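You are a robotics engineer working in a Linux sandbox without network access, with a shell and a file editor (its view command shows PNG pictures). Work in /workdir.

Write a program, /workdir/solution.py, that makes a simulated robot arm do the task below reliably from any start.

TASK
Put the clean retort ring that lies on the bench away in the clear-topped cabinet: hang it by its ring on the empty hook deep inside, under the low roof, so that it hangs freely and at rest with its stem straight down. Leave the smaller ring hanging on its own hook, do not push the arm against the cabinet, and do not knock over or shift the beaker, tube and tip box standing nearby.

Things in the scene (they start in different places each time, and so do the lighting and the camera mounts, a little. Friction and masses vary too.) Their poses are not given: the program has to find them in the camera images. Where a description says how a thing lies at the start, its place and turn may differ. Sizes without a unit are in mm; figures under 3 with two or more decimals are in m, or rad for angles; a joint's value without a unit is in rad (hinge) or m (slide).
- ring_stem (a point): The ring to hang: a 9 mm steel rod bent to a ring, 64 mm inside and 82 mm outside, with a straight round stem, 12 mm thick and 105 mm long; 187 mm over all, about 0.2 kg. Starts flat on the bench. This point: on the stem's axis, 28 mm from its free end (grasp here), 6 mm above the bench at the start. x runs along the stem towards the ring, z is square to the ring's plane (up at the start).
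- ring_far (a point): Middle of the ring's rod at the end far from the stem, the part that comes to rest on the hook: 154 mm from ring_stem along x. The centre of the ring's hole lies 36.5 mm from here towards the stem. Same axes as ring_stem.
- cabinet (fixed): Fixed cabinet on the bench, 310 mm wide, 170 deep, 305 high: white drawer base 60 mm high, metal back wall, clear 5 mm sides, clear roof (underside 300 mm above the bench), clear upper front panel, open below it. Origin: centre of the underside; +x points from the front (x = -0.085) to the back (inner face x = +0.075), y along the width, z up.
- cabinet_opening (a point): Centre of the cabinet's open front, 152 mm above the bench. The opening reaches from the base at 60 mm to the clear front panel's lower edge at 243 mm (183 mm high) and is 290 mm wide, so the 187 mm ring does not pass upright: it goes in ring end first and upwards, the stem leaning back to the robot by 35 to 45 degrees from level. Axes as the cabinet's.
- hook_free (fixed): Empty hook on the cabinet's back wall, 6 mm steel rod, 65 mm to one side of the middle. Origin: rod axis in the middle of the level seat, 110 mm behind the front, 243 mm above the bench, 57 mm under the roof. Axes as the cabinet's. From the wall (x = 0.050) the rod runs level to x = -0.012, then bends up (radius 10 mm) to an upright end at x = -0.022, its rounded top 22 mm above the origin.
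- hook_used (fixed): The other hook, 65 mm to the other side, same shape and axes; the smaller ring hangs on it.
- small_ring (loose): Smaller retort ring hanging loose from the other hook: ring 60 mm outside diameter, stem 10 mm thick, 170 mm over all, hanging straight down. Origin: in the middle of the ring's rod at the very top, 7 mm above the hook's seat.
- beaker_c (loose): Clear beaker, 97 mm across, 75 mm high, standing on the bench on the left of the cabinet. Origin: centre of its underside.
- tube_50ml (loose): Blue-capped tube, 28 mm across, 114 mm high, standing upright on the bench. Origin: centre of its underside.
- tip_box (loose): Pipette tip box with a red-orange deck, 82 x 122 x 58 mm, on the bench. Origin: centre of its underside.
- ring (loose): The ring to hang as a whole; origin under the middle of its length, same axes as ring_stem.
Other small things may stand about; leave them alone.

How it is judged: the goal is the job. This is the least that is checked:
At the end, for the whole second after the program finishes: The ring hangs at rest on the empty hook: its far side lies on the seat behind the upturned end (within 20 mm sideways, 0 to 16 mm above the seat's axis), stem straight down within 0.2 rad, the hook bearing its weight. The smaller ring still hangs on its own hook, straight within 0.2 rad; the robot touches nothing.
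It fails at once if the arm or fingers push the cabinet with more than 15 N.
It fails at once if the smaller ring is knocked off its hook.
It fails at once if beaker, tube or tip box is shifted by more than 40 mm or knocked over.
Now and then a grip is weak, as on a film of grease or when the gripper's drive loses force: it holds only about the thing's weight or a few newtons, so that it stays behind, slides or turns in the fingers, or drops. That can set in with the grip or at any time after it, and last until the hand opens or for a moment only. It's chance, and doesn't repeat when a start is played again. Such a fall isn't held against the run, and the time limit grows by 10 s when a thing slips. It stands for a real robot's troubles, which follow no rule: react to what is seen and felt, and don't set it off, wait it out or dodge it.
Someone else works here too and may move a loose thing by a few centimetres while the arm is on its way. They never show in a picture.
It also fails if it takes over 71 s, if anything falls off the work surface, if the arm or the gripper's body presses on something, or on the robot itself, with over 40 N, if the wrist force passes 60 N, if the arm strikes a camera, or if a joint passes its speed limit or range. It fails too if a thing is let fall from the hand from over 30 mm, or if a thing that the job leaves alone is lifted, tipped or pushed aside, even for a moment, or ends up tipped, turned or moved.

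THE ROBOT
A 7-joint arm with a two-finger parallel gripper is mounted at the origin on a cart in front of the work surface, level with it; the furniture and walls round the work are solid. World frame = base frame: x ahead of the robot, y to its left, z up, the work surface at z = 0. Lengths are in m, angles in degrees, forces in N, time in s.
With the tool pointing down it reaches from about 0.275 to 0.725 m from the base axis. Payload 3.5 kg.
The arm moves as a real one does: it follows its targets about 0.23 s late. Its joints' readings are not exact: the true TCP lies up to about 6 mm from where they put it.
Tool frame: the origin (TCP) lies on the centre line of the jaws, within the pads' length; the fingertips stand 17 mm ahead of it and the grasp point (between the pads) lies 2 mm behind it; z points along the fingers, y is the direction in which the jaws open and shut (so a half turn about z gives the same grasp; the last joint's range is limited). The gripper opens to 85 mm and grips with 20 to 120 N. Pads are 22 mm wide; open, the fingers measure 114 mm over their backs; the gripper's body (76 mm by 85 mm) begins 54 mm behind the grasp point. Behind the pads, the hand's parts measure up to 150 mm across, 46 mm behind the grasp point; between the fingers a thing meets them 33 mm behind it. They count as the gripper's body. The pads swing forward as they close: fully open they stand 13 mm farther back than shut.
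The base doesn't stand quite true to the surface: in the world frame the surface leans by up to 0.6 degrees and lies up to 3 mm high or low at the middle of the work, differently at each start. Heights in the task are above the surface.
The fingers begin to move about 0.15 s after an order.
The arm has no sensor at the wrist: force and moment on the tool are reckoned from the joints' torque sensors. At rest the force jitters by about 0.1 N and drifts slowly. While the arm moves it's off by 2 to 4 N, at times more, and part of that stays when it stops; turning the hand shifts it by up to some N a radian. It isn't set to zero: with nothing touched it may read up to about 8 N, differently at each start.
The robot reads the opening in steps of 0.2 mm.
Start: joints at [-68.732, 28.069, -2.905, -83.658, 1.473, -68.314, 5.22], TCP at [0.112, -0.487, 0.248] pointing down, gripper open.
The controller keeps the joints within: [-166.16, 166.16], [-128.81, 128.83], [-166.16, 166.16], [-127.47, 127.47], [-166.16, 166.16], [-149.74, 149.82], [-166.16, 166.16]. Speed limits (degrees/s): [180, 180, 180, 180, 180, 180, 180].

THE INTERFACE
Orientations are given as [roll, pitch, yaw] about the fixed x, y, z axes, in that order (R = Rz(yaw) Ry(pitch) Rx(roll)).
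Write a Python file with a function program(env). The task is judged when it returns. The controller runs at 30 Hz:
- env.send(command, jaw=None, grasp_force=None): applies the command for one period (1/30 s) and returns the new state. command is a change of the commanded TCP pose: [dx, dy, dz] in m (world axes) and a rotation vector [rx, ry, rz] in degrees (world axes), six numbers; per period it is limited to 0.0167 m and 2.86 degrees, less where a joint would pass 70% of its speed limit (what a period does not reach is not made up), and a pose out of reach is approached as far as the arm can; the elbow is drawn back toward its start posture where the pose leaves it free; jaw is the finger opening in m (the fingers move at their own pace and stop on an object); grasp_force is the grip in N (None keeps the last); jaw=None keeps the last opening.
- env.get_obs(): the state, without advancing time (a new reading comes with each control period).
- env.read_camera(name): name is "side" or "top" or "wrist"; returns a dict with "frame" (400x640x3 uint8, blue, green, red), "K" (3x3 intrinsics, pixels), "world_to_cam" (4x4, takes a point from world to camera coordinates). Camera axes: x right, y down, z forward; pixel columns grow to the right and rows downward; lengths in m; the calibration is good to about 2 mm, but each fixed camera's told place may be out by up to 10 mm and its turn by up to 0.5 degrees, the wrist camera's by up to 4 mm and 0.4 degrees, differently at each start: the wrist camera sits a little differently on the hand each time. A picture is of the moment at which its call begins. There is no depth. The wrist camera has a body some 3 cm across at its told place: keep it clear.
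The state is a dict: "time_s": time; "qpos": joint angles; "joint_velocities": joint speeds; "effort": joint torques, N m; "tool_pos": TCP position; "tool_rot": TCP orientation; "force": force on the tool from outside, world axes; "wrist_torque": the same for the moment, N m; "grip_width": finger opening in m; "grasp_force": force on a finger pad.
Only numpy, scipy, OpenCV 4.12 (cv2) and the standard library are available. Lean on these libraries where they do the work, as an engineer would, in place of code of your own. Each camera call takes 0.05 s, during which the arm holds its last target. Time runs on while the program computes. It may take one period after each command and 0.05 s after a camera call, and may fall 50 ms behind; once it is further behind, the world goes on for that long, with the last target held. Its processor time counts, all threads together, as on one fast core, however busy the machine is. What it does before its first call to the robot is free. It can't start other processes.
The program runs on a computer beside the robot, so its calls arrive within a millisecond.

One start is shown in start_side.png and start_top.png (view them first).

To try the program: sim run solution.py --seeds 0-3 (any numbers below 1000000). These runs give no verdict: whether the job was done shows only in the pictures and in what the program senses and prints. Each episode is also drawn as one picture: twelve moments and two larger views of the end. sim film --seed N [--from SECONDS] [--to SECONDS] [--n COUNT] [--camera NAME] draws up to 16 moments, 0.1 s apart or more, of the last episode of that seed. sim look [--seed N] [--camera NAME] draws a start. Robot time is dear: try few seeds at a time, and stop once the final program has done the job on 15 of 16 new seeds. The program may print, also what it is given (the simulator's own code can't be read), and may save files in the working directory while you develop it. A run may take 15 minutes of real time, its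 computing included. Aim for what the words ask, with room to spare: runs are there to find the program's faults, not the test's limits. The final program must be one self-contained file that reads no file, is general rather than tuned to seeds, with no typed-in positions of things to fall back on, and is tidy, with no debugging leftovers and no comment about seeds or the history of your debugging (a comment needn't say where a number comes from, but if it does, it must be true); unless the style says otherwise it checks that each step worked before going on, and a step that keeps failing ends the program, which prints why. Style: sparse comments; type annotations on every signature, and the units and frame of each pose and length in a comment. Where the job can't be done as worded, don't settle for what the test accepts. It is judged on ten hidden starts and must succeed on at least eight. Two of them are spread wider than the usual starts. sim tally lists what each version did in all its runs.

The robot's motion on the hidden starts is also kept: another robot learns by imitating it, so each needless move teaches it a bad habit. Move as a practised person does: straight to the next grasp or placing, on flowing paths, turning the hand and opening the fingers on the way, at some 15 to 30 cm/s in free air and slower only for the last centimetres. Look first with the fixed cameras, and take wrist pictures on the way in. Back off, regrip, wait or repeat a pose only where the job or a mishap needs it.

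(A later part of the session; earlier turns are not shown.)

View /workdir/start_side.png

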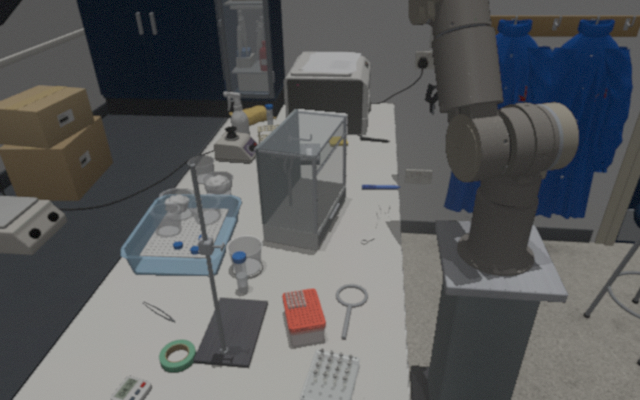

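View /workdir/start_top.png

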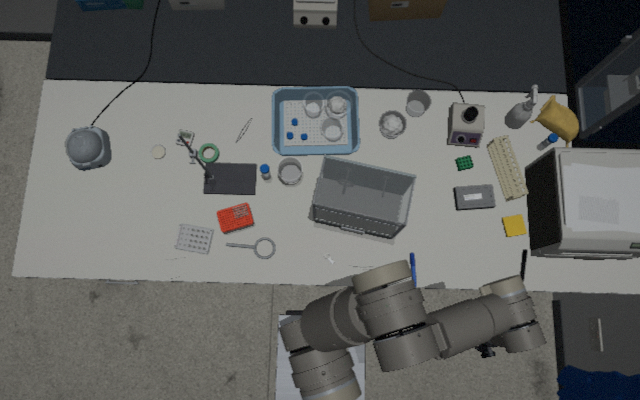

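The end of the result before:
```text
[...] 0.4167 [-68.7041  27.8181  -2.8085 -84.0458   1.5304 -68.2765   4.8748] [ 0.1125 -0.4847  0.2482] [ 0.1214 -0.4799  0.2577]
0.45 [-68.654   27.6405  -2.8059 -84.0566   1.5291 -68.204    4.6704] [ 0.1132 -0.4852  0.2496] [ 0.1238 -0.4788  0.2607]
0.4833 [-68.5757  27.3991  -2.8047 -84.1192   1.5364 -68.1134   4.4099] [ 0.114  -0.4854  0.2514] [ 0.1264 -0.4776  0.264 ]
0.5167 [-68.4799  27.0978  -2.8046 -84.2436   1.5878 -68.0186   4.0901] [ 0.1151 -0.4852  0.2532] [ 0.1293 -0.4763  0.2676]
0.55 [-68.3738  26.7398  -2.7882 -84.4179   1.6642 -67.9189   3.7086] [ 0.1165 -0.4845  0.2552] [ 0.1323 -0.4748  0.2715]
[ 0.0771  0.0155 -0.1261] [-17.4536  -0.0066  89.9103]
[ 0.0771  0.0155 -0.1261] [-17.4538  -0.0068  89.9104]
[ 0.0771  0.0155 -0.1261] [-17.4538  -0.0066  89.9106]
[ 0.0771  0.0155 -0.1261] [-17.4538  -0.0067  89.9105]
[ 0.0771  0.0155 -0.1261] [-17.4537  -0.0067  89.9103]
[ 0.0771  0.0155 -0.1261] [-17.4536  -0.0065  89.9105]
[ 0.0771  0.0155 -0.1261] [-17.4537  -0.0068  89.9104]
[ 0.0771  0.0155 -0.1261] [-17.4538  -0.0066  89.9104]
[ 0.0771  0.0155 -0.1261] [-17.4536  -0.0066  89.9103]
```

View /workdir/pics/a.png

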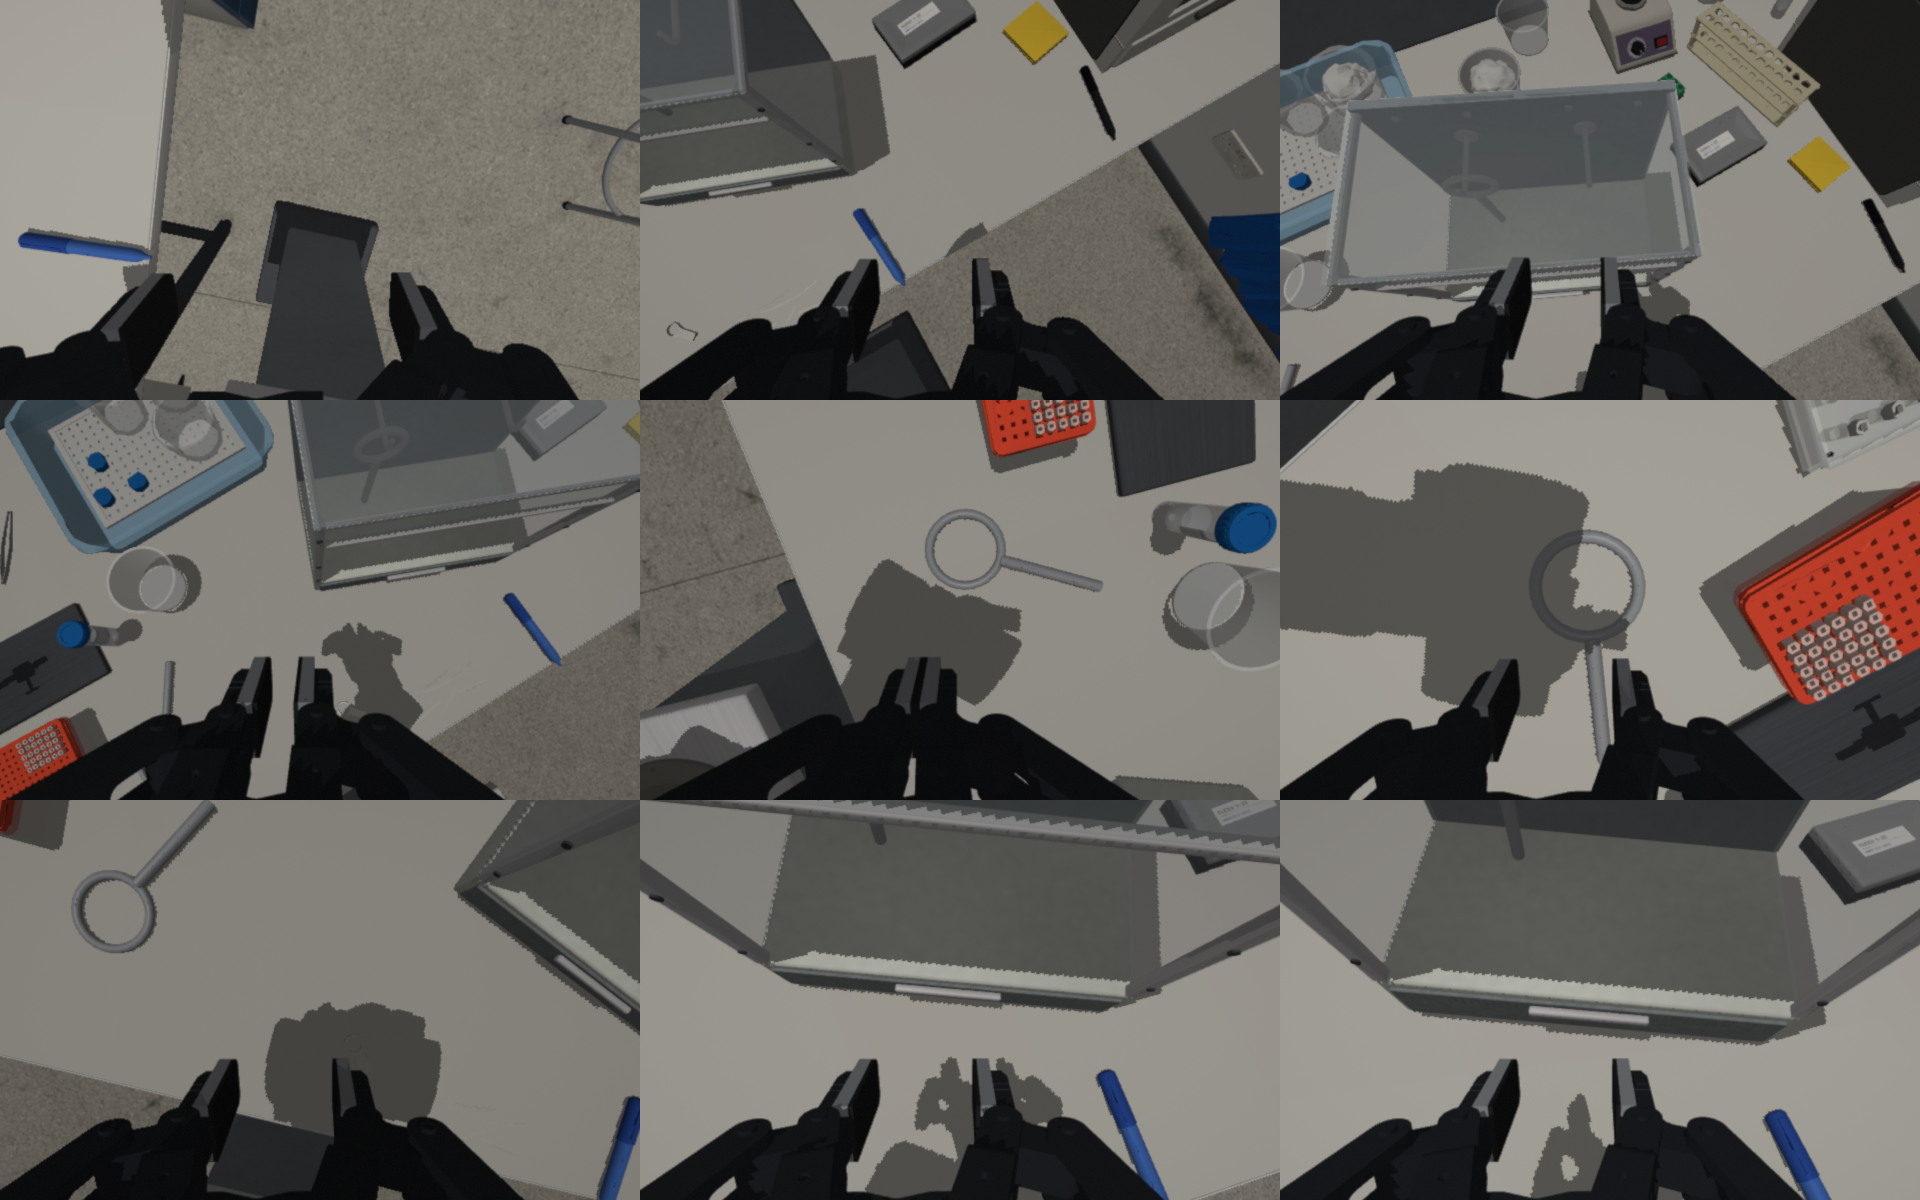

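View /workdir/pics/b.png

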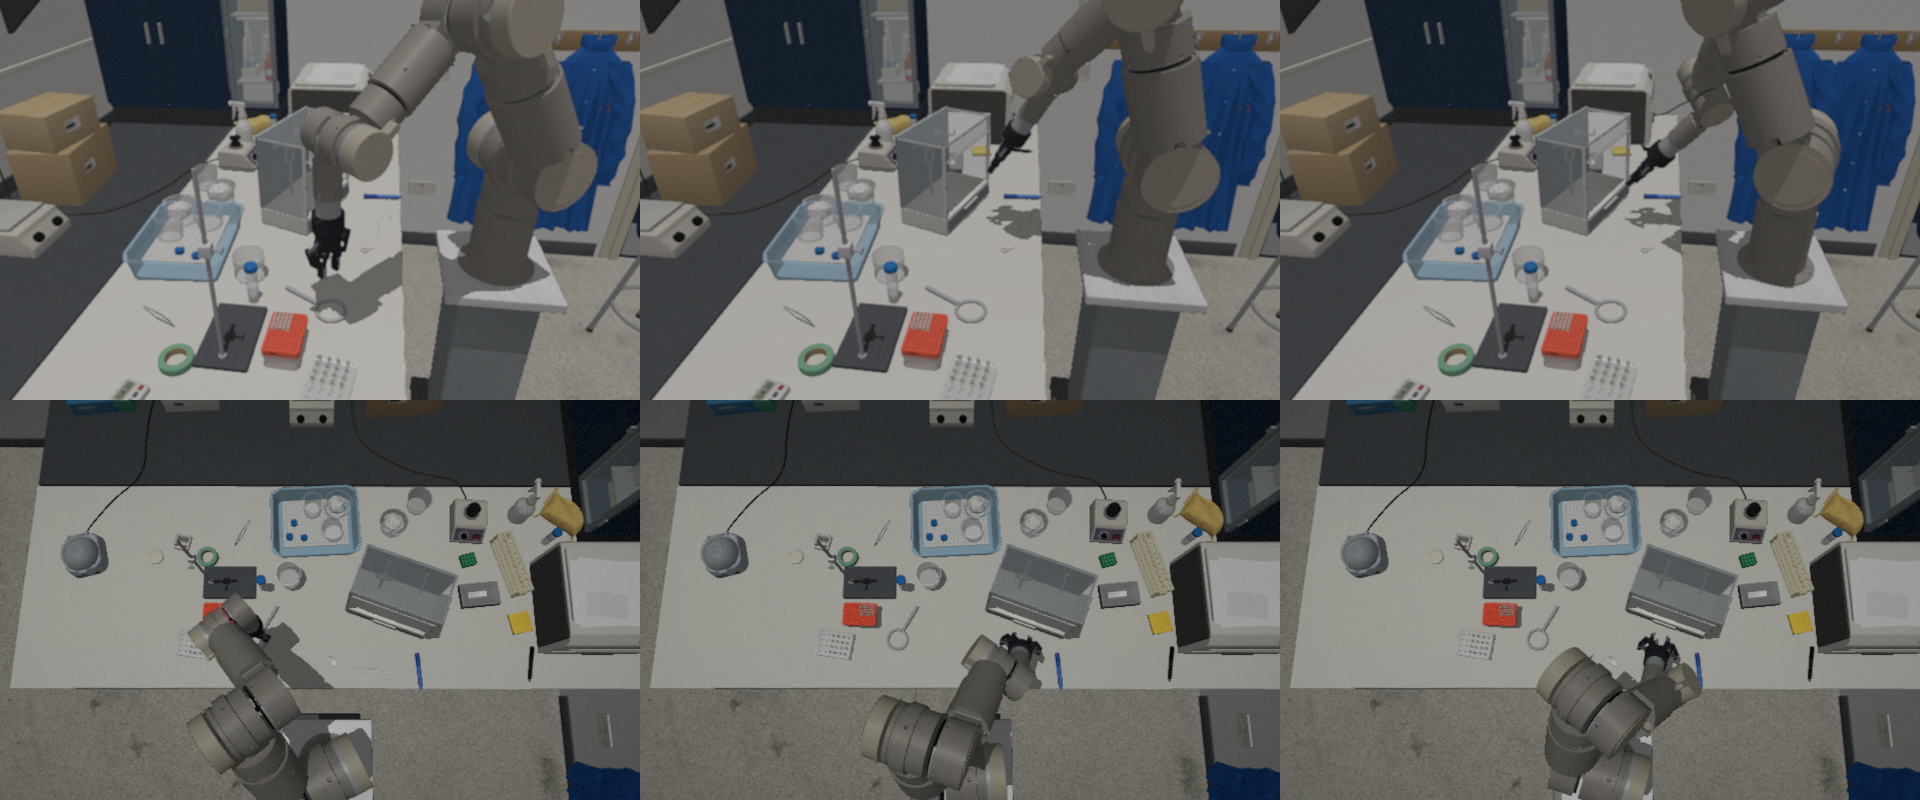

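```bash
cd /workdir; cat > kin.py <<'E'
import numpy as np
from scipy.spatial.transform import Rotation as R
np.set_printoptions(precision=4,suppress=True,linewidth=170)
AX=np.array([[0,0,1],[0,1,0],[0,0,1],[0,-1,0],[0,0,1],[0,-1,0],[0,0,1.]])
OFF=np.array([[0,0,0],[0,.1194,.3447],[0,0,0],[0,-.0993,.4167],[0,0,0],[0,-.0761,.3311],[0,0,0]])
TOOL=np.array([0,0,.3441]); RT=np.diag([-1.,-1,1])
LIM=np.radians([166.16,128.81,166.16,127.47,166.16,149.74,166.16])
HOME=np.radians([-68.732,28.069,-2.905,-83.658,1.473,-68.314,5.22])
def fk(q,full=False):
    p=np.zeros(3);r=np.eye(3);ps=[];ws=[];rs=[]
    for i in range(7):
        p=p+r@OFF[i];ps.append(p);ws.append(r@AX[i]);
        if AX[i,2]: c,s=np.cos(q[i]),np.sin(q[i]);r=r@np.array([[c,-s,0],[s,c,0],[0,0,1]])
        else: c,s=np.cos(q[i]),np.sin(q[i]*AX[i,1]);r=r@np.array([[c,0,s],[0,1,0],[-s,0,c]])
        rs.append(r)
    p=p+r@TOOL;r=r@RT;ps=np.array(ps);ws=np.array(ws)
    J=np.vstack([np.cross(ws,p-ps).T,ws.T])
    return (p,r,J,ps,ws,rs) if full else (p,r,J)
E
cat > ikid.py <<'E'
from kin import *
import pickle
log,pics=pickle.load(open('d/p2.pkl','rb'))
Q=np.radians([l[0]['qpos'] for l in log])
print(fk(HOME)[0],fk(Q[100])[0]-log[100][0]['tool_pos'])
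for i in range(3,len(Q)-3,5):
    J=fk(Q[i])[2];n=np.linalg.svd(J)[2][-1];n*=np.sign(n[2])
    v=(Q[i+1]-Q[i-1])/2
    print(i,np.degrees(Q[i]).round(1),'|v| %.3f vn %.3f  dn %.1f'%(np.degrees(np.linalg.norm(v)),np.degrees(v@n),np.degrees((HOME-Q[i])@n)),n.round(2))
E
python3 ikid.py
```

```text
[ 0.1119 -0.4873  0.2483] [-0.  0. -0.]
3 [-68.7  28.1  -2.8 -84.    1.5 -68.3   5.2] |v| 0.011 vn 0.002  dn -0.1 [-0.44 -0.24  0.68 -0.27 -0.35  0.05  0.29]
8 [-68.7  27.6  -2.8 -84.1   1.5 -68.2   4.7] |v| 0.332 vn -0.030  dn -0.1 [-0.44 -0.24  0.68 -0.27 -0.35  0.05  0.29]
13 [-68.1  25.9  -2.7 -84.9   1.8 -67.7   2.8] |v| 0.809 vn -0.012  dn 0.1 [-0.45 -0.24  0.69 -0.27 -0.34  0.05  0.28]
18 [-67.2  22.8  -2.2 -86.2   2.5 -67.   -0.7] |v| 1.182 vn -0.038  dn 0.1 [-0.48 -0.24  0.69 -0.27 -0.31  0.05  0.26]
23 [-66.2  18.9  -1.6 -87.7   3.6 -66.3  -5.6] |v| 1.444 vn -0.063  dn 0.2 [-0.51 -0.23  0.7  -0.26 -0.27  0.04  0.23]
28 [-65.3  14.8  -0.9 -88.7   5.2 -65.8 -11.5] |v| 1.564 vn -0.088  dn 0.1 [-0.54 -0.23  0.71 -0.25 -0.22  0.04  0.19]
33 [-64.5  11.   -0.1 -89.    7.3 -65.8 -17.9] |v| 1.543 vn -0.105  dn -0.2 [-0.58 -0.22  0.71 -0.24 -0.18  0.04  0.15]
38 [-64.    8.    0.4 -88.9   9.6 -66.  -24.2] |v| 1.372 vn -0.118  dn -0.7 [-0.6  -0.22  0.71 -0.23 -0.13  0.03  0.11]
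43 [-63.5   6.    0.6 -88.2  11.7 -66.5 -29.5] |v| 1.054 vn -0.130  dn -1.0 [-0.62 -0.21  0.71 -0.23 -0.1   0.03  0.09]
48 [-63.1   4.9   0.6 -87.5  13.3 -67.  -33.1] |v| 0.612 vn -0.111  dn -1.0 [-0.63 -0.21  0.7  -0.22 -0.08  0.03  0.07]
53 [-62.7   4.7   0.4 -86.9  14.  -67.3 -34.7] |v| 0.241 vn -0.152  dn -0.4 [-0.64 -0.21  0.7  -0.22 -0.08  0.03  0.07]
58 [-62.3   4.7  -0.1 -86.6  14.3 -67.4 -35.2] |v| 0.149 vn -0.140  dn 0.4 [-0.63 -0.21  0.7  -0.22 -0.08  0.03  0.07]
63 [-61.7   5.   -0.7 -86.3  14.4 -67.4 -35.4] |v| 0.219 vn -0.218  dn 1.5 [-0.63 -0.21  0.7  -0.22 -0.09  0.03  0.07]
68 [-61.4   5.1  -1.  -86.3  14.4 -67.4 -35.4] |v| 0.137 vn -0.110  dn 2.1 [-0.63 -0.21  0.7  -0.22 -0.09  0.03  0.07]
73 [-60.3   4.9  -1.2 -86.6  14.4 -67.  -34.5] |v| 0.552 vn -0.114  dn 2.5 [-0.63 -0.21  0.7  -0.22 -0.09  0.03  0.07]
78 [-57.9   3.5  -1.1 -87.9  13.9 -65.8 -32.3] |v| 1.026 vn -0.129  dn 2.5 [-0.65 -0.21  0.7  -0.21 -0.07  0.02  0.05]
83 [-54.4   1.6  -0.3 -89.8  12.9 -64.  -28.7] |v| 1.423 vn -0.174  dn 2.3 [-0.67 -0.2   0.69 -0.2  -0.03  0.01  0.02]
88 [-50.2  -0.6   1.1 -92.   11.3 -61.6 -23.6] |v| 1.714 vn -0.228  dn 2.4 [-0.68 -0.19  0.68 -0.19  0.01 -0.   -0.01]
93 [-45.7  -2.6   3.  -94.2   9.1 -59.  -17.7] |v| 1.828 vn -0.289  dn 3.1 [-0.7  -0.19  0.66 -0.18  0.06 -0.01 -0.04]
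98 [-41.5  -4.1   5.2 -96.1   6.5 -56.4 -11.4] |v| 1.748 vn -0.342  dn 4.4 [-0.71 -0.18  0.65 -0.17  0.1  -0.01 -0.07]
103 [-37.8  -4.9   7.2 -97.4   3.8 -54.1  -5.6] |v| 1.483 vn -0.377  dn 6.1 [-0.71 -0.18  0.64 -0.16  0.13 -0.01 -0.09]
108 [-34.7  -5.2   8.5 -98.2   1.4 -52.5  -1. ] |v| 1.068 vn -0.391  dn 8.0 [-0.71 -0.18  0.64 -0.16  0.14 -0.01 -0.1 ]
113 [-32.4  -5.2   8.8 -98.4  -0.2 -51.5   1.8] |v| 0.591 vn -0.351  dn 9.8 [-0.71 -0.18  0.64 -0.16  0.14 -0.01 -0.1 ]
118 [-30.8  -4.9   8.1 -98.4  -1.  -51.2   2.9] |v| 0.401 vn -0.382  dn 11.5 [-0.71 -0.18  0.64 -0.16  0.13 -0.01 -0.09]
123 [-29.5  -4.5   7.  -98.1  -1.4 -51.1   3.3] |v| 0.358 vn -0.356  dn 13.1 [-0.71 -0.18  0.65 -0.17  0.12 -0.01 -0.08]
128 [-27.6  -4.    5.4 -97.6  -1.7 -51.    3.6] |v| 0.135 vn -0.133  dn 15.6 [-0.7  -0.18  0.65 -0.17  0.11 -0.01 -0.08]
133 [-26.8  -3.9   5.  -97.6  -2.2 -51.    4.4] |v| 0.502 vn -0.275  dn 16.6 [-0.7  -0.18  0.65 -0.17  0.1  -0.01 -0.07]
138 [-24.8  -4.4   5.1 -98.3  -3.8 -51.5   7.5] |v| 1.192 vn -0.310  dn 18.3 [-0.71 -0.18  0.65 -0.17  0.11 -0.   -0.08]
143 [-21.9  -5.5   6.5 -99.8  -6.6 -52.5  13.4] |v| 1.792 vn -0.326  dn 20.5 [-0.71 -0.18  0.64 -0.16  0.14  0.   -0.1 ]
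148 [ -18.4   -6.8    9.1 -101.5   -9.9  -54.5   21.2] |v| 2.119 vn -0.368  dn 22.9 [-0.71 -0.18  0.63 -0.15  0.16  0.01 -0.12]
153 [ -14.6   -7.8   12.3 -102.8  -12.8  -57.1   29.8] |v| 2.163 vn -0.414  dn 25.1 [-0.71 -0.18  0.62 -0.15  0.18  0.02 -0.13]
158 [ -10.8   -8.    15.5 -103.4  -15.1  -60.2   38.1] |v| 1.981 vn -0.447  dn 26.7 [-0.71 -0.19  0.62 -0.15  0.18  0.03 -0.12]
163 [  -7.    -7.6   18.1 -103.3  -16.7  -63.3   45.1] |v| 1.633 vn -0.487  dn 28.0 [-0.71 -0.19  0.63 -0.16  0.18  0.04 -0.11]
168 [  -3.7   -6.6   19.6 -102.5  -17.9  -65.7   50.4] |v| 1.176 vn -0.510  dn 28.8 [-0.7  -0.19  0.64 -0.17  0.16  0.04 -0.09]
173 [  -1.    -5.7   19.8 -101.7  -18.6  -67.2   53.5] |v| 0.699 vn -0.476  dn 29.7 [-0.7  -0.19  0.64 -0.17  0.15  0.04 -0.08]
178 [   1.    -5.    18.8 -101.   -19.1  -67.9   54.7] |v| 0.523 vn -0.509  dn 31.2 [-0.7  -0.19  0.65 -0.18  0.13  0.03 -0.07]
183 [   2.8   -4.5   17.3 -100.6  -19.4  -68.1   55.1] |v| 0.476 vn -0.475  dn 32.8 [-0.7  -0.19  0.65 -0.18  0.12  0.03 -0.06]
188 [   4.8   -3.9   15.4 -100.   -19.7  -68.2   55.3] |v| 0.358 vn -0.358  dn 34.8 [-0.7  -0.19  0.66 -0.18  0.11  0.03 -0.05]
193 [  6.2  -3.6  14.3 -99.8 -19.8 -68.3  55. ] |v| 0.470 vn -0.392  dn 36.1 [-0.69 -0.19  0.66 -0.18  0.1   0.03 -0.05]
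198 [  7.9  -3.2  13.  -99.8 -19.6 -67.8  52.8] |v| 0.829 vn -0.412  dn 37.6 [-0.69 -0.19  0.66 -0.19  0.09  0.02 -0.04]
203 [  10.    -2.7   11.7 -100.2  -18.6  -66.8   48.5] |v| 1.266 vn -0.397  dn 38.8 [-0.69 -0.19  0.67 -0.19  0.08  0.02 -0.04]
208 [  12.3   -2.    10.6 -100.9  -17.   -65.6   41.9] |v| 1.680 vn -0.390  dn 39.7 [-0.69 -0.19  0.67 -0.19  0.07  0.02 -0.03]
213 [  14.6   -0.8    9.8 -101.4  -14.9  -64.4   33.4] |v| 2.013 vn -0.385  dn 40.0 [-0.68 -0.19  0.68 -0.2   0.05  0.01 -0.01]
218 [  16.7    1.     9.5 -101.7  -12.6  -63.3   23.4] |v| 2.226 vn -0.385  dn 39.6 [-0.67 -0.2   0.69 -0.21  0.02  0.01  0.02]
223 [  18.6    3.3    9.5 -101.7  -10.2  -62.7   12.8] |v| 2.290 vn -0.398  dn 38.9 [-0.65 -0.2   0.7  -0.22 -0.02  0.01  0.05]
228 [  20.     6.3   10.3 -100.9   -8.2  -62.6    2.2] |v| 2.214 vn -0.393  dn 38.2 [-0.63 -0.2   0.7  -0.23 -0.06  0.01  0.09]
233 [ 21.2   9.5  11.6 -99.7  -6.7 -62.9  -7.6] |v| 2.015 vn -0.397  dn 37.8 [-0.61 -0.2   0.71 -0.24 -0.1   0.01  0.13]
238 [ 22.3  12.7  13.1 -98.3  -6.  -63.7 -16. ] |v| 1.731 vn -0.395  dn 37.9 [-0.59 -0.19  0.71 -0.25 -0.14  0.02  0.17]
243 [ 23.3  15.7  14.4 -96.7  -5.8 -64.6 -22.8] |v| 1.385 vn -0.389  dn 38.5 [-0.57 -0.19  0.71 -0.26 -0.17  0.02  0.2 ]
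248 [ 24.3  18.2  15.2 -95.2  -5.7 -65.5 -27.8] |v| 0.991 vn -0.379  dn 39.4 [-0.55 -0.19  0.71 -0.27 -0.19  0.02  0.22]
253 [ 25.3  19.9  15.3 -94.   -5.7 -66.2 -30.9] |v| 0.578 vn -0.323  dn 40.5 [-0.54 -0.18  0.71 -0.27 -0.21  0.02  0.23]
258 [ 26.3  20.5  14.6 -93.2  -5.4 -66.5 -32.4] |v| 0.370 vn -0.352  dn 41.8 [-0.54 -0.19  0.71 -0.27 -0.22  0.03  0.24]
263 [ 27.1  20.8  13.5 -92.7  -5.1 -66.6 -33. ] |v| 0.320 vn -0.319  dn 43.1 [-0.53 -0.19  0.71 -0.27 -0.22  0.03  0.24]
268 [ 28.2  21.2  12.2 -92.2  -4.6 -66.7 -33.6] |v| 0.257 vn -0.257  dn 44.7 [-0.53 -0.19  0.7  -0.27 -0.23  0.03  0.24]
273 [ 28.7  21.5  11.4 -91.9  -4.3 -66.7 -34.3] |v| 0.357 vn -0.251  dn 45.6 [-0.52 -0.19  0.7  -0.27 -0.24  0.03  0.24]
278 [ 29.   22.   10.9 -91.9  -4.2 -66.1 -37.1] |v| 0.872 vn -0.279  dn 46.7 [-0.52 -0.2   0.7  -0.27 -0.25  0.03  0.25]
283 [ 29.   22.8  10.8 -92.3  -4.2 -64.8 -42.7] |v| 1.458 vn -0.318  dn 48.0 [-0.51 -0.19  0.7  -0.28 -0.26  0.03  0.26]
288 [ 28.5  24.   11.2 -93.2  -4.7 -62.9 -50.9] |v| 1.924 vn -0.278  dn 49.5 [-0.51 -0.19  0.69 -0.28 -0.28  0.03  0.27]
293 [ 27.6  25.4  12.  -94.3  -5.4 -60.6 -60.7] |v| 2.185 vn -0.297  dn 51.1 [-0.5  -0.19  0.68 -0.28 -0.29  0.03  0.29]
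298 [ 26.6  27.   13.  -95.4  -6.4 -58.1 -71.2] |v| 2.215 vn -0.319  dn 53.0 [-0.49 -0.18  0.67 -0.28 -0.31  0.03  0.3 ]
303 [ 25.7  28.6  13.9 -96.4  -7.5 -55.8 -81.3] |v| 2.017 vn -0.342  dn 55.3 [-0.48 -0.17  0.66 -0.28 -0.34  0.03  0.32]
308 [ 25.   30.1  14.6 -97.1  -8.5 -53.8 -90. ] |v| 1.624 vn -0.359  dn 57.6 [-0.47 -0.16  0.65 -0.29 -0.36  0.03  0.34]
313 [ 24.7  31.3  14.8 -97.4  -9.1 -52.5 -96.6] |v| 1.087 vn -0.354  dn 59.9 [-0.46 -0.16  0.64 -0.29 -0.37  0.03  0.35]
318 [  24.8   32.1   14.6  -97.4   -9.2  -51.7 -100.4] |v| 0.539 vn -0.320  dn 61.6 [-0.46 -0.16  0.64 -0.29 -0.38  0.03  0.36]
323 [  25.4   32.5   13.7  -97.2   -8.8  -51.5 -102. ] |v| 0.366 vn -0.350  dn 63.2 [-0.45 -0.16  0.63 -0.29 -0.39  0.03  0.36]
328 [  26.1   32.8   12.7  -96.7   -8.2  -51.5 -102.9] |v| 0.323 vn -0.322  dn 64.6 [-0.45 -0.17  0.63 -0.29 -0.4   0.03  0.36]
333 [  27.1   33.1   11.3  -96.1   -7.4  -51.5 -103.7] |v| 0.137 vn -0.134  dn 66.4 [-0.44 -0.17  0.63 -0.29 -0.4   0.03  0.36]
338 [  27.5   33.2   10.4  -96.    -6.7  -51.5 -103.4] |v| 0.435 vn -0.241  dn 67.1 [-0.44 -0.17  0.63 -0.29 -0.4   0.04  0.36]
343 [  28.1   32.9    8.6  -96.    -5.1  -51.3 -101.4] |v| 0.884 vn -0.251  dn 68.0 [-0.44 -0.18  0.63 -0.28 -0.41  0.04  0.36]
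348 [ 28.8  32.    6.  -96.3  -2.7 -50.9 -97.3] |v| 1.356 vn -0.202  dn 68.6 [-0.44 -0.19  0.63 -0.28 -0.41  0.05  0.36]
353 [ 29.5  30.6   2.6 -97.2   0.3 -50.4 -91.1] |v| 1.787 vn -0.155  dn 69.0 [-0.44 -0.21  0.63 -0.28 -0.41  0.06  0.36]
358 [ 30.3  29.   -1.5 -98.3   3.5 -49.8 -83. ] |v| 2.090 vn -0.101  dn 69.2 [-0.44 -0.22  0.63 -0.27 -0.41  0.07  0.35]
363 [ 31.3  27.1  -5.8 -99.5   6.5 -49.4 -73.9] |v| 2.212 vn -0.043  dn 69.2 [-0.44 -0.24  0.63 -0.26 -0.41  0.08  0.35]
368 [  32.3   25.2  -10.3 -100.7    8.9  -49.2  -64.2] |v| 2.288 vn 0.013  dn 69.0 [-0.44 -0.25  0.63 -0.25 -0.41  0.08  0.34]
373 [  33.5   23.4  -14.7 -101.6   10.7  -49.2  -53.8] |v| 2.381 vn 0.067  dn 68.6 [-0.44 -0.27  0.63 -0.24 -0.41  0.08  0.34]
378 [  35.    21.9  -19.1 -102.3   11.9  -49.2  -42.9] |v| 2.410 vn 0.115  dn 67.9 [-0.43 -0.28  0.62 -0.23 -0.41  0.08  0.34]
383 [  36.6   20.8  -23.1 -102.8   12.5  -49.5  -32.2] |v| 2.187 vn 0.158  dn 66.7 [-0.42 -0.29  0.62 -0.22 -0.42  0.07  0.35]
388 [  38.    19.9  -26.3 -103.    12.7  -49.8  -22.9] |v| 1.760 vn 0.192  dn 65.3 [-0.41 -0.3   0.61 -0.22 -0.43  0.07  0.35]
393 [  38.9   19.3  -28.4 -103.1   12.7  -50.1  -15.9] |v| 1.193 vn 0.198  dn 63.9 [-0.41 -0.31  0.61 -0.21 -0.44  0.07  0.35]
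398 [  39.2   18.8  -29.4 -103.2   12.3  -50.3  -11.7] |v| 0.574 vn 0.225  dn 62.8 [-0.41 -0.31  0.61 -0.21 -0.44  0.06  0.35]
403 [  39.1   18.5  -29.3 -103.5   11.8  -50.4   -9.9] |v| 0.271 vn 0.225  dn 62.3 [-0.41 -0.31  0.61 -0.21 -0.43  0.06  0.35]
408 [  38.7   18.2  -28.7 -103.7   11.3  -50.4   -9.2] |v| 0.227 vn 0.225  dn 61.9 [-0.42 -0.31  0.62 -0.21 -0.43  0.06  0.35]
413 [  38.2   17.8  -27.9 -104.    10.8  -50.4   -8.7] |v| 0.160 vn 0.160  dn 61.6 [-0.43 -0.31  0.62 -0.21 -0.42  0.05  0.34]
418 [  37.7   17.6  -27.6 -104.4   10.4  -49.9   -8.4] |v| 0.296 vn 0.172  dn 61.3 [-0.43 -0.3   0.62 -0.21 -0.42  0.05  0.34]
423 [  37.    17.2  -27.7 -105.6   10.1  -48.1   -8.1] |v| 0.668 vn 0.183  dn 60.5 [-0.44 -0.3   0.61 -0.21 -0.42  0.05  0.34]
428 [  35.5   16.8  -28.6 -107.7   10.   -44.8   -8. ] |v| 1.040 vn 0.185  dn 58.9 [-0.43 -0.3   0.6  -0.21 -0.44  0.05  0.36]
433 [  33.2   16.7  -29.7 -110.2   10.3  -40.    -8.2] |v| 1.358 vn 0.158  dn 55.9 [-0.41 -0.3   0.57 -0.21 -0.47  0.06  0.39]
438 [  29.7   16.7  -30.6 -112.9   11.5  -34.4   -9.4] |v| 1.624 vn 0.128  dn 51.8 [-0.38 -0.28  0.54 -0.21 -0.51  0.07  0.43]
443 [  24.6   17.3  -30.6 -115.2   13.7  -28.5  -11.6] |v| 1.848 vn 0.066  dn 46.8 [-0.34 -0.26  0.49 -0.21 -0.55  0.09  0.47]
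448 [  18.4   17.8  -29.2 -117.1   16.6  -23.1  -14.7] |v| 1.919 vn 0.050  dn 42.2 [-0.3  -0.24  0.44 -0.21 -0.58  0.11  0.52]
453 [  12.1   18.1  -26.9 -118.4   19.5  -18.7  -17.8] |v| 1.700 vn 0.020  dn 38.9 [-0.27 -0.21  0.41 -0.21 -0.6   0.13  0.55]
458 [   7.    18.3  -24.5 -119.3   21.7  -15.7  -20.3] |v| 1.132 vn 0.001  dn 36.9 [-0.25 -0.18  0.38 -0.21 -0.61  0.15  0.57]
463 [   4.4   18.3  -23.2 -119.7   22.9  -14.3  -21.7] |v| 0.404 vn -0.030  dn 36.0 [-0.24 -0.17  0.37 -0.21 -0.61  0.15  0.58]
468 [   3.7   18.4  -22.8 -119.8   23.3  -13.9  -22.1] |v| 0.099 vn -0.016  dn 35.8 [-0.23 -0.17  0.36 -0.21 -0.61  0.15  0.58]
473 [   3.6   18.5  -22.7 -119.8   23.4  -13.8  -22.2] |v| 0.060 vn -0.008  dn 35.8 [-0.23 -0.17  0.36 -0.21 -0.61  0.15  0.58]
478 [   3.5   18.5  -22.6 -119.8   23.5  -13.7  -22.3] |v| 0.104 vn -0.010  dn 35.7 [-0.23 -0.17  0.36 -0.21 -0.61  0.15  0.58]
483 [   2.8   18.5  -21.8 -120.4   24.1  -12.6  -23. ] |v| 0.720 vn -0.033  dn 35.1 [-0.22 -0.16  0.35 -0.21 -0.62  0.16  0.59]
488 [   0.4   17.9  -19.2 -122.2   26.1   -9.6  -25.6] |v| 1.770 vn -0.225  dn 33.8 [-0.19 -0.13  0.31 -0.21 -0.63  0.16  0.62]
493 [  -5.6   16.6  -13.2 -124.9   32.1   -5.3  -33.2] |v| 4.048 vn -2.094  dn 35.7 [-0.13 -0.09  0.26 -0.2  -0.63  0.17  0.66]
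498 [ -14.5   15.1   -6.1 -126.6   45.4   -3.1  -49.4] |v| 5.309 vn -3.782  dn 50.3 [-0.12 -0.08  0.28 -0.18 -0.61  0.18  0.68]
503 [ -22.6   14.2   -1.5 -127.1   61.6   -3.6  -69.2] |v| 5.483 vn -3.815  dn 65.5 [-0.23 -0.12  0.43 -0.18 -0.54  0.2   0.61]
508 [ -27.8   14.5   -1.1 -127.2   78.4   -6.3  -89.9] |v| 5.488 vn -2.144  dn 40.7 [-0.52 -0.19  0.68 -0.2  -0.27  0.22  0.27]
513 [ -28.7   17.    -6.3 -127.2   95.4  -11.7 -110.4] |v| 5.479 vn -1.084  dn -18.5 [-0.62 -0.2   0.68 -0.2   0.05  0.19 -0.16]
518 [ -25.    21.5  -15.6 -127.1  107.8  -18.8 -124.4] |v| 3.460 vn -1.170  dn -39.9 [-0.6  -0.22  0.63 -0.19  0.13  0.2  -0.32]
523 [ -21.6   24.6  -21.5 -126.8  113.1  -23.2 -129.8] |v| 1.312 vn -0.714  dn -42.6 [-0.58 -0.24  0.61 -0.18  0.13  0.22 -0.36]
528 [ -19.8   25.8  -24.  -126.4  114.4  -25.  -130.7] |v| 0.579 vn -0.498  dn -40.1 [-0.58 -0.25  0.61 -0.17  0.12  0.23 -0.37]
```

```bash
cd /workdir; cat > ikid2.py <<'E'
from kin import *
import pickle
from scipy.optimize import least_squares
log,pics=pickle.load(open('d/p2.pkl','rb'))
Q=np.radians([l[0]['qpos'] for l in log]);T=np.array([l[0]['time_s'] for l in log])
p0,r0,_=fk(HOME)
o=pics[0][0];P=np.array([o['tool_pos']]+[l[1] for l in log]);RR=np.array([R.from_euler('xyz',o['tool_rot'],degrees=True).as_matrix()]+[l[2] for l in log])
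dP=np.diff(P,axis=0);dR=RR[1:]@RR[:-1].transpose(0,2,1)
def sim(k,N=470):
    q=HOME.copy();out=[];p,r=p0,r0
    for i in range(N):
        p=p+dP[i];r=dR[i]@r
        for it in range(3):
            a,b,J=fk(q);e=np.r_[p-a,R.from_matrix(r@b.T).as_rotvec()]
            Jp=J.T@np.linalg.inv(J@J.T+1e-6*np.eye(6))
            q=q+Jp@e
            if it==0:q=q+(np.eye(7)-Jp@J)@(k*(HOME-q))
        out.append(q)
    return np.array(out)
def res(x):
    s=sim(x[:7]);N=len(s)
    return np.degrees(np.array([np.interp(T[:N]-x[7],T[:N],s[:,j]) for j in range(7)]).T-Q[:N]).ravel()
s=least_squares(res,np.r_[0,[.02]*5,0,.2],diff_step=1e-3,x_scale=.01,max_nfev=15);print(s.x,s.fun.std(),np.abs(s.fun).max())
E
python3 ikid2.py
```

```text
[ 0.0037  0.0086  0.0252  0.0889 -0.0024 -0.0364  0.0023  0.2287] 0.9367619326591179 5.511465184777516
```

```bash
cd /workdir; cat > ikid3.py <<'E'
from kin import *
import pickle
log,pics=pickle.load(open('d/p2.pkl','rb'))
Q=np.radians([l[0]['qpos'] for l in log]);T=np.array([l[0]['time_s'] for l in log])
A=[];y=[];B=[];I=[]
for i in range(8,470):
    if T[i+2]-T[i-12 if i>12 else 0]>14.2/30: continue
    J=fk(Q[i])[2];n=np.linalg.svd(J)[2][-1];n*=np.sign(n[2])
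    v=(Q[i+2]-Q[i-2])/4
    A.append(n*(HOME-Q[i]));y.append(v@n);B.append(n*v);I.append(i)
A=np.array(A);y=np.array(y);B=np.array(B)
for nm,M in (('k',A),('k+w',np.c_[A,B[:,1:]]),('mid',A[:,1:6].sum(1)[:,None]),('q3',A[:,2:3]),('q35',A[:,[2,4]])):
    x=np.linalg.lstsq(M,y,rcond=None)[0];print(nm,x,np.degrees((M@x-y).std()))
x=np.linalg.lstsq(A,y,rcond=None)[0]
print(np.c_[I,np.degrees(y),np.degrees(A@x),np.degrees(A[:,1:6].sum(1))*.02][::8])
E
python3 ikid3.py
```

```text
k [0.0002 0.0225 0.0217 0.0268 0.0104 0.0111 0.0008] 0.02050440401142046
k+w [ 0.0011  0.0208  0.0222  0.0377  0.0087  0.0017  0.0008  0.2921 -0.0209 -0.3544  0.0942  0.6344 -0.0293] 0.015926175171578443
mid [0.0211] 0.03971446985872704
q3 [0.0259] 0.06949898809623326
q35 [ 0.0319 -0.0311] 0.07561565531535751
[[  8.      -0.0315  -0.0064  -0.0053]
 [ 16.      -0.026   -0.0397  -0.0324]
 [ 24.      -0.0689  -0.0956  -0.0778]
 [ 32.      -0.1028  -0.1451  -0.1185]
 [ 40.      -0.1249  -0.1705  -0.1411]
 [ 48.      -0.1165  -0.1726  -0.1445]
 [ 56.      -0.1461  -0.1598  -0.1328]
 [ 78.      -0.1324  -0.1554  -0.13  ]
 [ 86.      -0.204   -0.209   -0.1838]
 [ 94.      -0.3006  -0.2737  -0.2456]
 [102.      -0.3717  -0.3279  -0.2929]
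 [110.      -0.3874  -0.3539  -0.3127]
 [118.      -0.3791  -0.3442  -0.3023]
 [140.      -0.3061  -0.3026  -0.2612]
 [148.      -0.3685  -0.3503  -0.2959]
 [156.      -0.4385  -0.422   -0.3531]
 [164.      -0.4945  -0.4837  -0.4064]
 [172.      -0.489   -0.5043  -0.427 ]
 [180.      -0.4921  -0.4811  -0.4091]
 [202.      -0.3993  -0.399   -0.3443]
 [210.      -0.3873  -0.3876  -0.3389]
 [218.      -0.3858  -0.3885  -0.3462]
 [226.      -0.391   -0.3972  -0.3608]
 [234.      -0.3979  -0.4074  -0.3771]
 [242.      -0.3911  -0.4086  -0.3858]
 [250.      -0.3676  -0.3953  -0.3807]
 [258.      -0.3495  -0.3685  -0.3591]
 [280.      -0.2896  -0.2912  -0.291 ]
 [288.      -0.2788  -0.2967  -0.3006]
 [296.      -0.3096  -0.3203  -0.3315]
 [304.      -0.3463  -0.3437  -0.3655]
 [312.      -0.3599  -0.3508  -0.3835]
 [320.      -0.339   -0.3357  -0.3746]
 [342.      -0.252   -0.2337  -0.2726]
 [350.      -0.1842  -0.1715  -0.1987]
 [358.      -0.1008  -0.093   -0.103 ]
 [366.      -0.0087  -0.0094  -0.003 ]
 [374.       0.0772   0.0735   0.0915]
 [382.       0.1496   0.1522   0.1768]
 [390.       0.1939   0.2084   0.2357]
 [398.       0.2245   0.2281   0.256 ]
 [406.       0.2343   0.2151   0.2415]
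 [428.       0.1866   0.1623   0.19  ]
 [436.       0.1491   0.1343   0.1696]
 [444.       0.0676   0.0858   0.1353]
 [452.       0.0242   0.0255   0.0914]
 [460.      -0.0101  -0.0146   0.0634]
 [468.      -0.016   -0.0234   0.0582]]
```

```bash
cd /workdir; cat > ikid4.py <<'E'
from kin import *
import pickle
from scipy.optimize import least_squares
log,pics=pickle.load(open('d/p2.pkl','rb'))
Q=np.radians([l[0]['qpos'] for l in log]);T=np.array([l[0]['time_s'] for l in log])
p0,r0,_=fk(HOME)
o=pics[0][0];P=np.array([o['tool_pos']]+[l[1] for l in log]);RR=np.array([R.from_euler('xyz',o['tool_rot'],degrees=True).as_matrix()]+[l[2] for l in log])
dP=np.diff(P,axis=0);dR=RR[1:]@RR[:-1].transpose(0,2,1)
def sim(k,dP,dR,mode,nit=4):
    q=HOME.copy();out=[]
    for i in range(len(dP)):
        p,r,_=fk(q);p=p+dP[i];r=dR[i]@r;q0=q.copy()
        for it in range(nit):
            a,b,J=fk(q);e=np.r_[p-a,R.from_matrix(r@b.T).as_rotvec()]
            free=np.ones(7)
            for _ in range(3):
                Jf=J*free;Jp=Jf.T@np.linalg.inv(Jf@Jf.T+1e-6*np.eye(6))
                fix=(1-free)*(np.clip(q+d,-LIM,LIM)-q) if _ else np.zeros(7)
                d=fix+Jp@(e-J@fix)
                if it==0:d=d+(np.diag(free)-Jp@Jf)@(k*(HOME-q))
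                bad=np.abs(q+d)>LIM+1e-9
                if not bad.any() or mode=='clip':break
                free[bad]=0
            q=np.clip(q+d,-LIM,LIM)
        m=np.abs(q-q0).max()/np.radians(4.2)
        if m>1:q=q0+(q-q0)/m
        out.append(q)
    return np.array(out)
def lag(s,T,d,tau):
    t=np.arange(0,T[-1]+.01,1/300);idx=np.clip(np.searchsorted(T-1/30,t,side='right')-1,0,len(s)-1)
    from scipy.signal import lfilter
    a=np.exp(-1/300/tau);u=s[idx]-s[0]
    for _ in range(2):u=lfilter([1-a],[1,-a],u,axis=0)
    return np.array([np.interp(T-d,t,u[:,j]) for j in range(7)]).T+s[0]
if __name__=='__main__':
    N=470
    def res(x): return np.degrees(lag(sim(x[:7],dP[:N],dR[:N],'lock',2),T[:N],x[7],x[8])-Q[:N]).ravel()
    s=least_squares(res,np.r_[0.001,.0225,.0217,.0268,.0104,.0111,0.001,.1,.07],diff_step=1e-3,x_scale=.01,max_nfev=12);print(s.x,s.fun.std(),np.abs(s.fun).max())
    print(s.fun.reshape(-1,7)[::20].round(1))
    k=np.array([0.0,.0225,.0217,.0268,.0104,.0111,0.0])
    for mode,nit in (('lock',4),('clip',10),('clip',40)):
        a=lag(sim(k,dP,dR,mode,nit),T,*s.x[7:]);print(mode,nit);print(np.degrees(np.c_[a,Q])[470::8].round(1))
E
python3 ikid4.py
```

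```text
[ 0.004   0.0097  0.0258  0.0933 -0.0003 -0.0328  0.0027  0.0077  0.123 ] 0.8663959743871981 4.8042481494754465
[[ 0.  -0.  -0.1  0.4 -0.1  0.  -0. ]
 [ 0.1  0.1 -0.1  0.2  0.1 -0.  -0.1]
 [ 0.6  1.  -0.8  0.6  0.  -0.1  0.4]
 [ 0.6  0.4 -0.7  0.2  0.  -0.   0.1]
 [ 0.5  0.1 -0.2  0.  -0.1  0.1  0.1]
 [-0.2  0.4 -0.3  0.3 -0.  -0.2 -0.4]
 [-0.   0.1 -0.2  0.2  0.1 -0.1 -0.2]
 [ 0.  -0.3  0.4 -0.2 -0.1 -0.2  0.2]
 [-0.5  0.2 -0.   0.1  0.3  0.1 -0.7]
 [-0.2 -0.  -0.  -0.   0.1  0.1 -0.3]
 [-0.1 -0.   0.2 -0.3  0.2  0.1 -0.3]
 [-0.3  0.   0.3 -0.1  0.  -0.1  0.4]
 [ 0.3 -0.3 -0.5  0.1  0.1 -0.1  0.6]
 [ 0.5  0.  -0.8  0.2  0.3 -0.   0. ]
 [ 0.1  0.1 -0.2 -0.2  0.   0.1 -0.4]
 [ 0.  -0.1 -0.1 -0.1 -0.1 -0.1  0.6]
 [ 0.3 -0.2 -0.4  0.2  0.3 -0.1  0.5]
 [-0.  -0.2 -0.1 -0.1  0.1  0.1  0.3]
 [-0.1 -0.   0.2 -0.2 -0.3  0.   0.2]
 [ 1.2  0.6 -0.9 -0.   0.2  0.3  3.5]
 [ 1.4  0.8 -1.2  0.   0.2  0.3  4. ]
 [ 1.4  0.5 -1.5 -0.1  0.2  0.6  4.8]
 [ 1.6  1.  -1.4  0.4  0.8  0.1  4.5]
 [ 2.8  1.  -2.1  0.6  1.1 -0.3  4.3]]
lock 4
[[   5.5   19.1  -24.2 -119.6   23.8  -13.5  -17.2    3.7   18.5  -22.7 -119.8   23.4  -13.8  -22.2]
 [   5.1   19.2  -24.  -119.7   24.2  -13.2  -17.7    3.5   18.5  -22.6 -119.8   23.5  -13.7  -22.3]
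 [   3.    18.7  -21.7 -121.3   25.8  -10.4  -19.7    1.6   18.2  -20.6 -121.3   25.1  -11.1  -24.3]
 [  -5.8   16.6  -12.7 -125.4   33.3   -4.1  -29.4   -7.3   16.3  -11.7 -125.4   34.3   -4.5  -35.9]
 [ -18.4   14.6   -3.8 -127.1   54.6   -2.8  -55.5  -21.2   14.3   -2.1 -127.    58.3   -3.3  -65.1]
 [ -26.7   15.2   -3.  -127.4   80.8   -6.8  -87.7  -28.8   15.1   -2.3 -127.2   85.2   -8.   -98.2]
 [ -26.2   19.6  -11.9 -127.5  103.6  -15.5 -115.   -25.    21.5  -15.6 -127.1  107.8  -18.8 -124.4]
 [ -23.8   22.5  -17.9 -127.3  111.9  -20.3 -124.4  -20.4   25.4  -23.2 -126.5  114.1  -24.4 -130.6]]
clip 10
[[   5.5   19.1  -24.2 -119.6   23.8  -13.5  -17.2    3.7   18.5  -22.7 -119.8   23.4  -13.8  -22.2]
 [   5.1   19.2  -24.  -119.7   24.2  -13.2  -17.7    3.5   18.5  -22.6 -119.8   23.5  -13.7  -22.3]
 [   3.    18.7  -21.7 -121.3   25.8  -10.4  -19.7    1.6   18.2  -20.6 -121.3   25.1  -11.1  -24.3]
 [  -7.3   16.1  -10.4 -125.4   30.4   -2.5  -26.3   -7.3   16.3  -11.7 -125.4   34.3   -4.5  -35.9]
 [ -23.    13.4    8.5 -127.1   27.    11.8  -23.8  -21.2   14.3   -2.1 -127.    58.3   -3.3  -65.1]
 [ -26.1   16.4   13.4 -127.4   17.9   27.4  -14.8  -28.8   15.1   -2.3 -127.2   85.2   -8.   -98.2]
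 [ -24.6   20.5   12.2 -127.5   12.8   38.1   -9.7  -25.    21.5  -15.6 -127.1  107.8  -18.8 -124.4]
 [ -22.9   22.6   10.2 -127.3   10.8   42.1   -7.5  -20.4   25.4  -23.2 -126.5  114.1  -24.4 -130.6]]
clip 40
[[   5.5   19.1  -24.2 -119.6   23.8  -13.5  -17.2    3.7   18.5  -22.7 -119.8   23.4  -13.8  -22.2]
 [   5.1   19.2  -24.  -119.7   24.2  -13.2  -17.7    3.5   18.5  -22.6 -119.8   23.5  -13.7  -22.3]
 [   3.    18.7  -21.7 -121.3   25.8  -10.4  -19.7    1.6   18.2  -20.6 -121.3   25.1  -11.1  -24.3]
 [  -7.    16.3  -11.2 -125.4   32.9   -3.5  -29.    -7.3   16.3  -11.7 -125.4   34.3   -4.5  -35.9]
 [ -23.8   12.4    7.6 -127.1   35.9    6.   -33.6  -21.2   14.3   -2.1 -127.    58.3   -3.3  -65.1]
 [ -23.6   15.3    9.3 -127.4   20.9   20.4  -17.6  -28.8   15.1   -2.3 -127.2   85.2   -8.   -98.2]
 [ -18.8   20.2    4.6 -127.5   11.8   31.6   -7.5  -25.    21.5  -15.6 -127.1  107.8  -18.8 -124.4]
 [ -16.5   22.4    2.  -127.4    8.9   35.8   -4.   -20.4   25.4  -23.2 -126.5  114.1  -24.4 -130.6]]
```

```bash
cd /workdir; sed -i 's|^def sim(k|w=R.from_matrix(dR).as_rotvec();m=np.linalg.norm(w,axis=1,keepdims=True);print("max deg",np.degrees(m.max()),np.degrees(np.abs(w).max()));dR=R.from_rotvec(w*np.minimum(1,0.05/np.maximum(m,1e-9))).as_matrix()\ndef sim(k|; s|for mode,nit in .*|k=s.x[:7]\n    for mode,nit in (("lock",4),):|' ikid4.py; sed -i 's|^    k=s.x\[:7\]$|    k=s.x[:7]|' ikid4.py; python3 - <<'E'
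s=open('ikid4.py').read()
s=s.replace("""(("lock",4),):""","""(("lock",4),):""")
open('ikid4.py','w').write(s)
E
python3 ikid4.py
```

```text
max deg 3.2160750430581095 3.2017511827672744
[ 0.0028  0.0127  0.0249  0.071  -0.0032 -0.0441  0.001   0.0686  0.0879] 0.18769373306502082 0.8401956363147786
[[ 0.  -0.  -0.1  0.4 -0.1  0.  -0. ]
 [ 0.1  0.2 -0.1  0.1  0.1  0.   0. ]
 [ 0.6  0.6 -0.6  0.5  0.1 -0.1 -0.1]
 [ 0.7  0.3 -0.7  0.3  0.1 -0.  -0.1]
 [ 0.5  0.2 -0.5  0.2 -0.  -0.  -0.1]
 [ 0.2  0.3 -0.2  0.1 -0.1  0.   0. ]
 [ 0.   0.1 -0.   0.2 -0.   0.   0. ]
 [-0.2 -0.2  0.4 -0.2  0.1 -0.1 -0.1]
 [-0.4 -0.   0.4 -0.2  0.1 -0.1 -0.1]
 [-0.1 -0.   0.1 -0.   0.  -0.   0. ]
 [-0.1 -0.   0.1 -0.2  0.1  0.   0.1]
 [-0.2 -0.   0.2 -0.2  0.1  0.   0.1]
 [ 0.2 -0.1 -0.1  0.1  0.2 -0.1 -0.1]
 [ 0.4  0.1 -0.5  0.2  0.2 -0.1 -0.2]
 [ 0.2  0.1 -0.3 -0.1  0.1  0.   0. ]
 [ 0.  -0.  -0.  -0.1 -0.1  0.  -0. ]
 [ 0.2 -0.  -0.3  0.1  0.2  0.1 -0.2]
 [ 0.  -0.1 -0.  -0.  -0.   0.1 -0. ]
 [-0.1 -0.1  0.2 -0.2 -0.1  0.   0. ]
 [ 0.   0.1  0.  -0.1  0.  -0.1 -0. ]
 [-0.   0.1  0.1 -0.1 -0.2 -0.1  0.1]
 [-0.1 -0.1  0.1 -0.1 -0.1  0.   0.1]
 [ 0.   0.3 -0.1  0.1  0.2 -0.  -0.1]
 [ 0.1  0.1  0.1 -0.   0.1  0.   0. ]]
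lock 4
[[   3.6   18.5  -22.6 -119.9   23.3  -13.8  -22.1    3.7   18.5  -22.7 -119.8   23.4  -13.8  -22.2]
 [   3.4   18.5  -22.5 -119.9   23.4  -13.7  -22.2    3.5   18.5  -22.6 -119.8   23.5  -13.7  -22.3]
 [   1.6   18.   -20.4 -121.4   24.8  -11.1  -24.     1.6   18.2  -20.6 -121.3   25.1  -11.1  -24.3]
 [  -7.4   16.   -11.3 -125.9   32.    -4.2  -33.2   -7.3   16.3  -11.7 -125.4   34.3   -4.5  -35.9]
 [ -20.6   14.1   -2.  -127.3   55.3   -3.   -61.5  -21.2   14.3   -2.1 -127.    58.3   -3.3  -65.1]
 [ -28.9   14.8   -1.4 -127.5   82.2   -7.3  -94.6  -28.8   15.1   -2.3 -127.2   85.2   -8.   -98.2]
 [ -27.4   19.9  -12.  -127.5  105.9  -16.9 -123.   -25.    21.5  -15.6 -127.1  107.8  -18.8 -124.4]
 [ -24.9   22.8  -17.7 -127.5  113.3  -21.6 -131.3  -20.4   25.4  -23.2 -126.5  114.1  -24.4 -130.6]]
```

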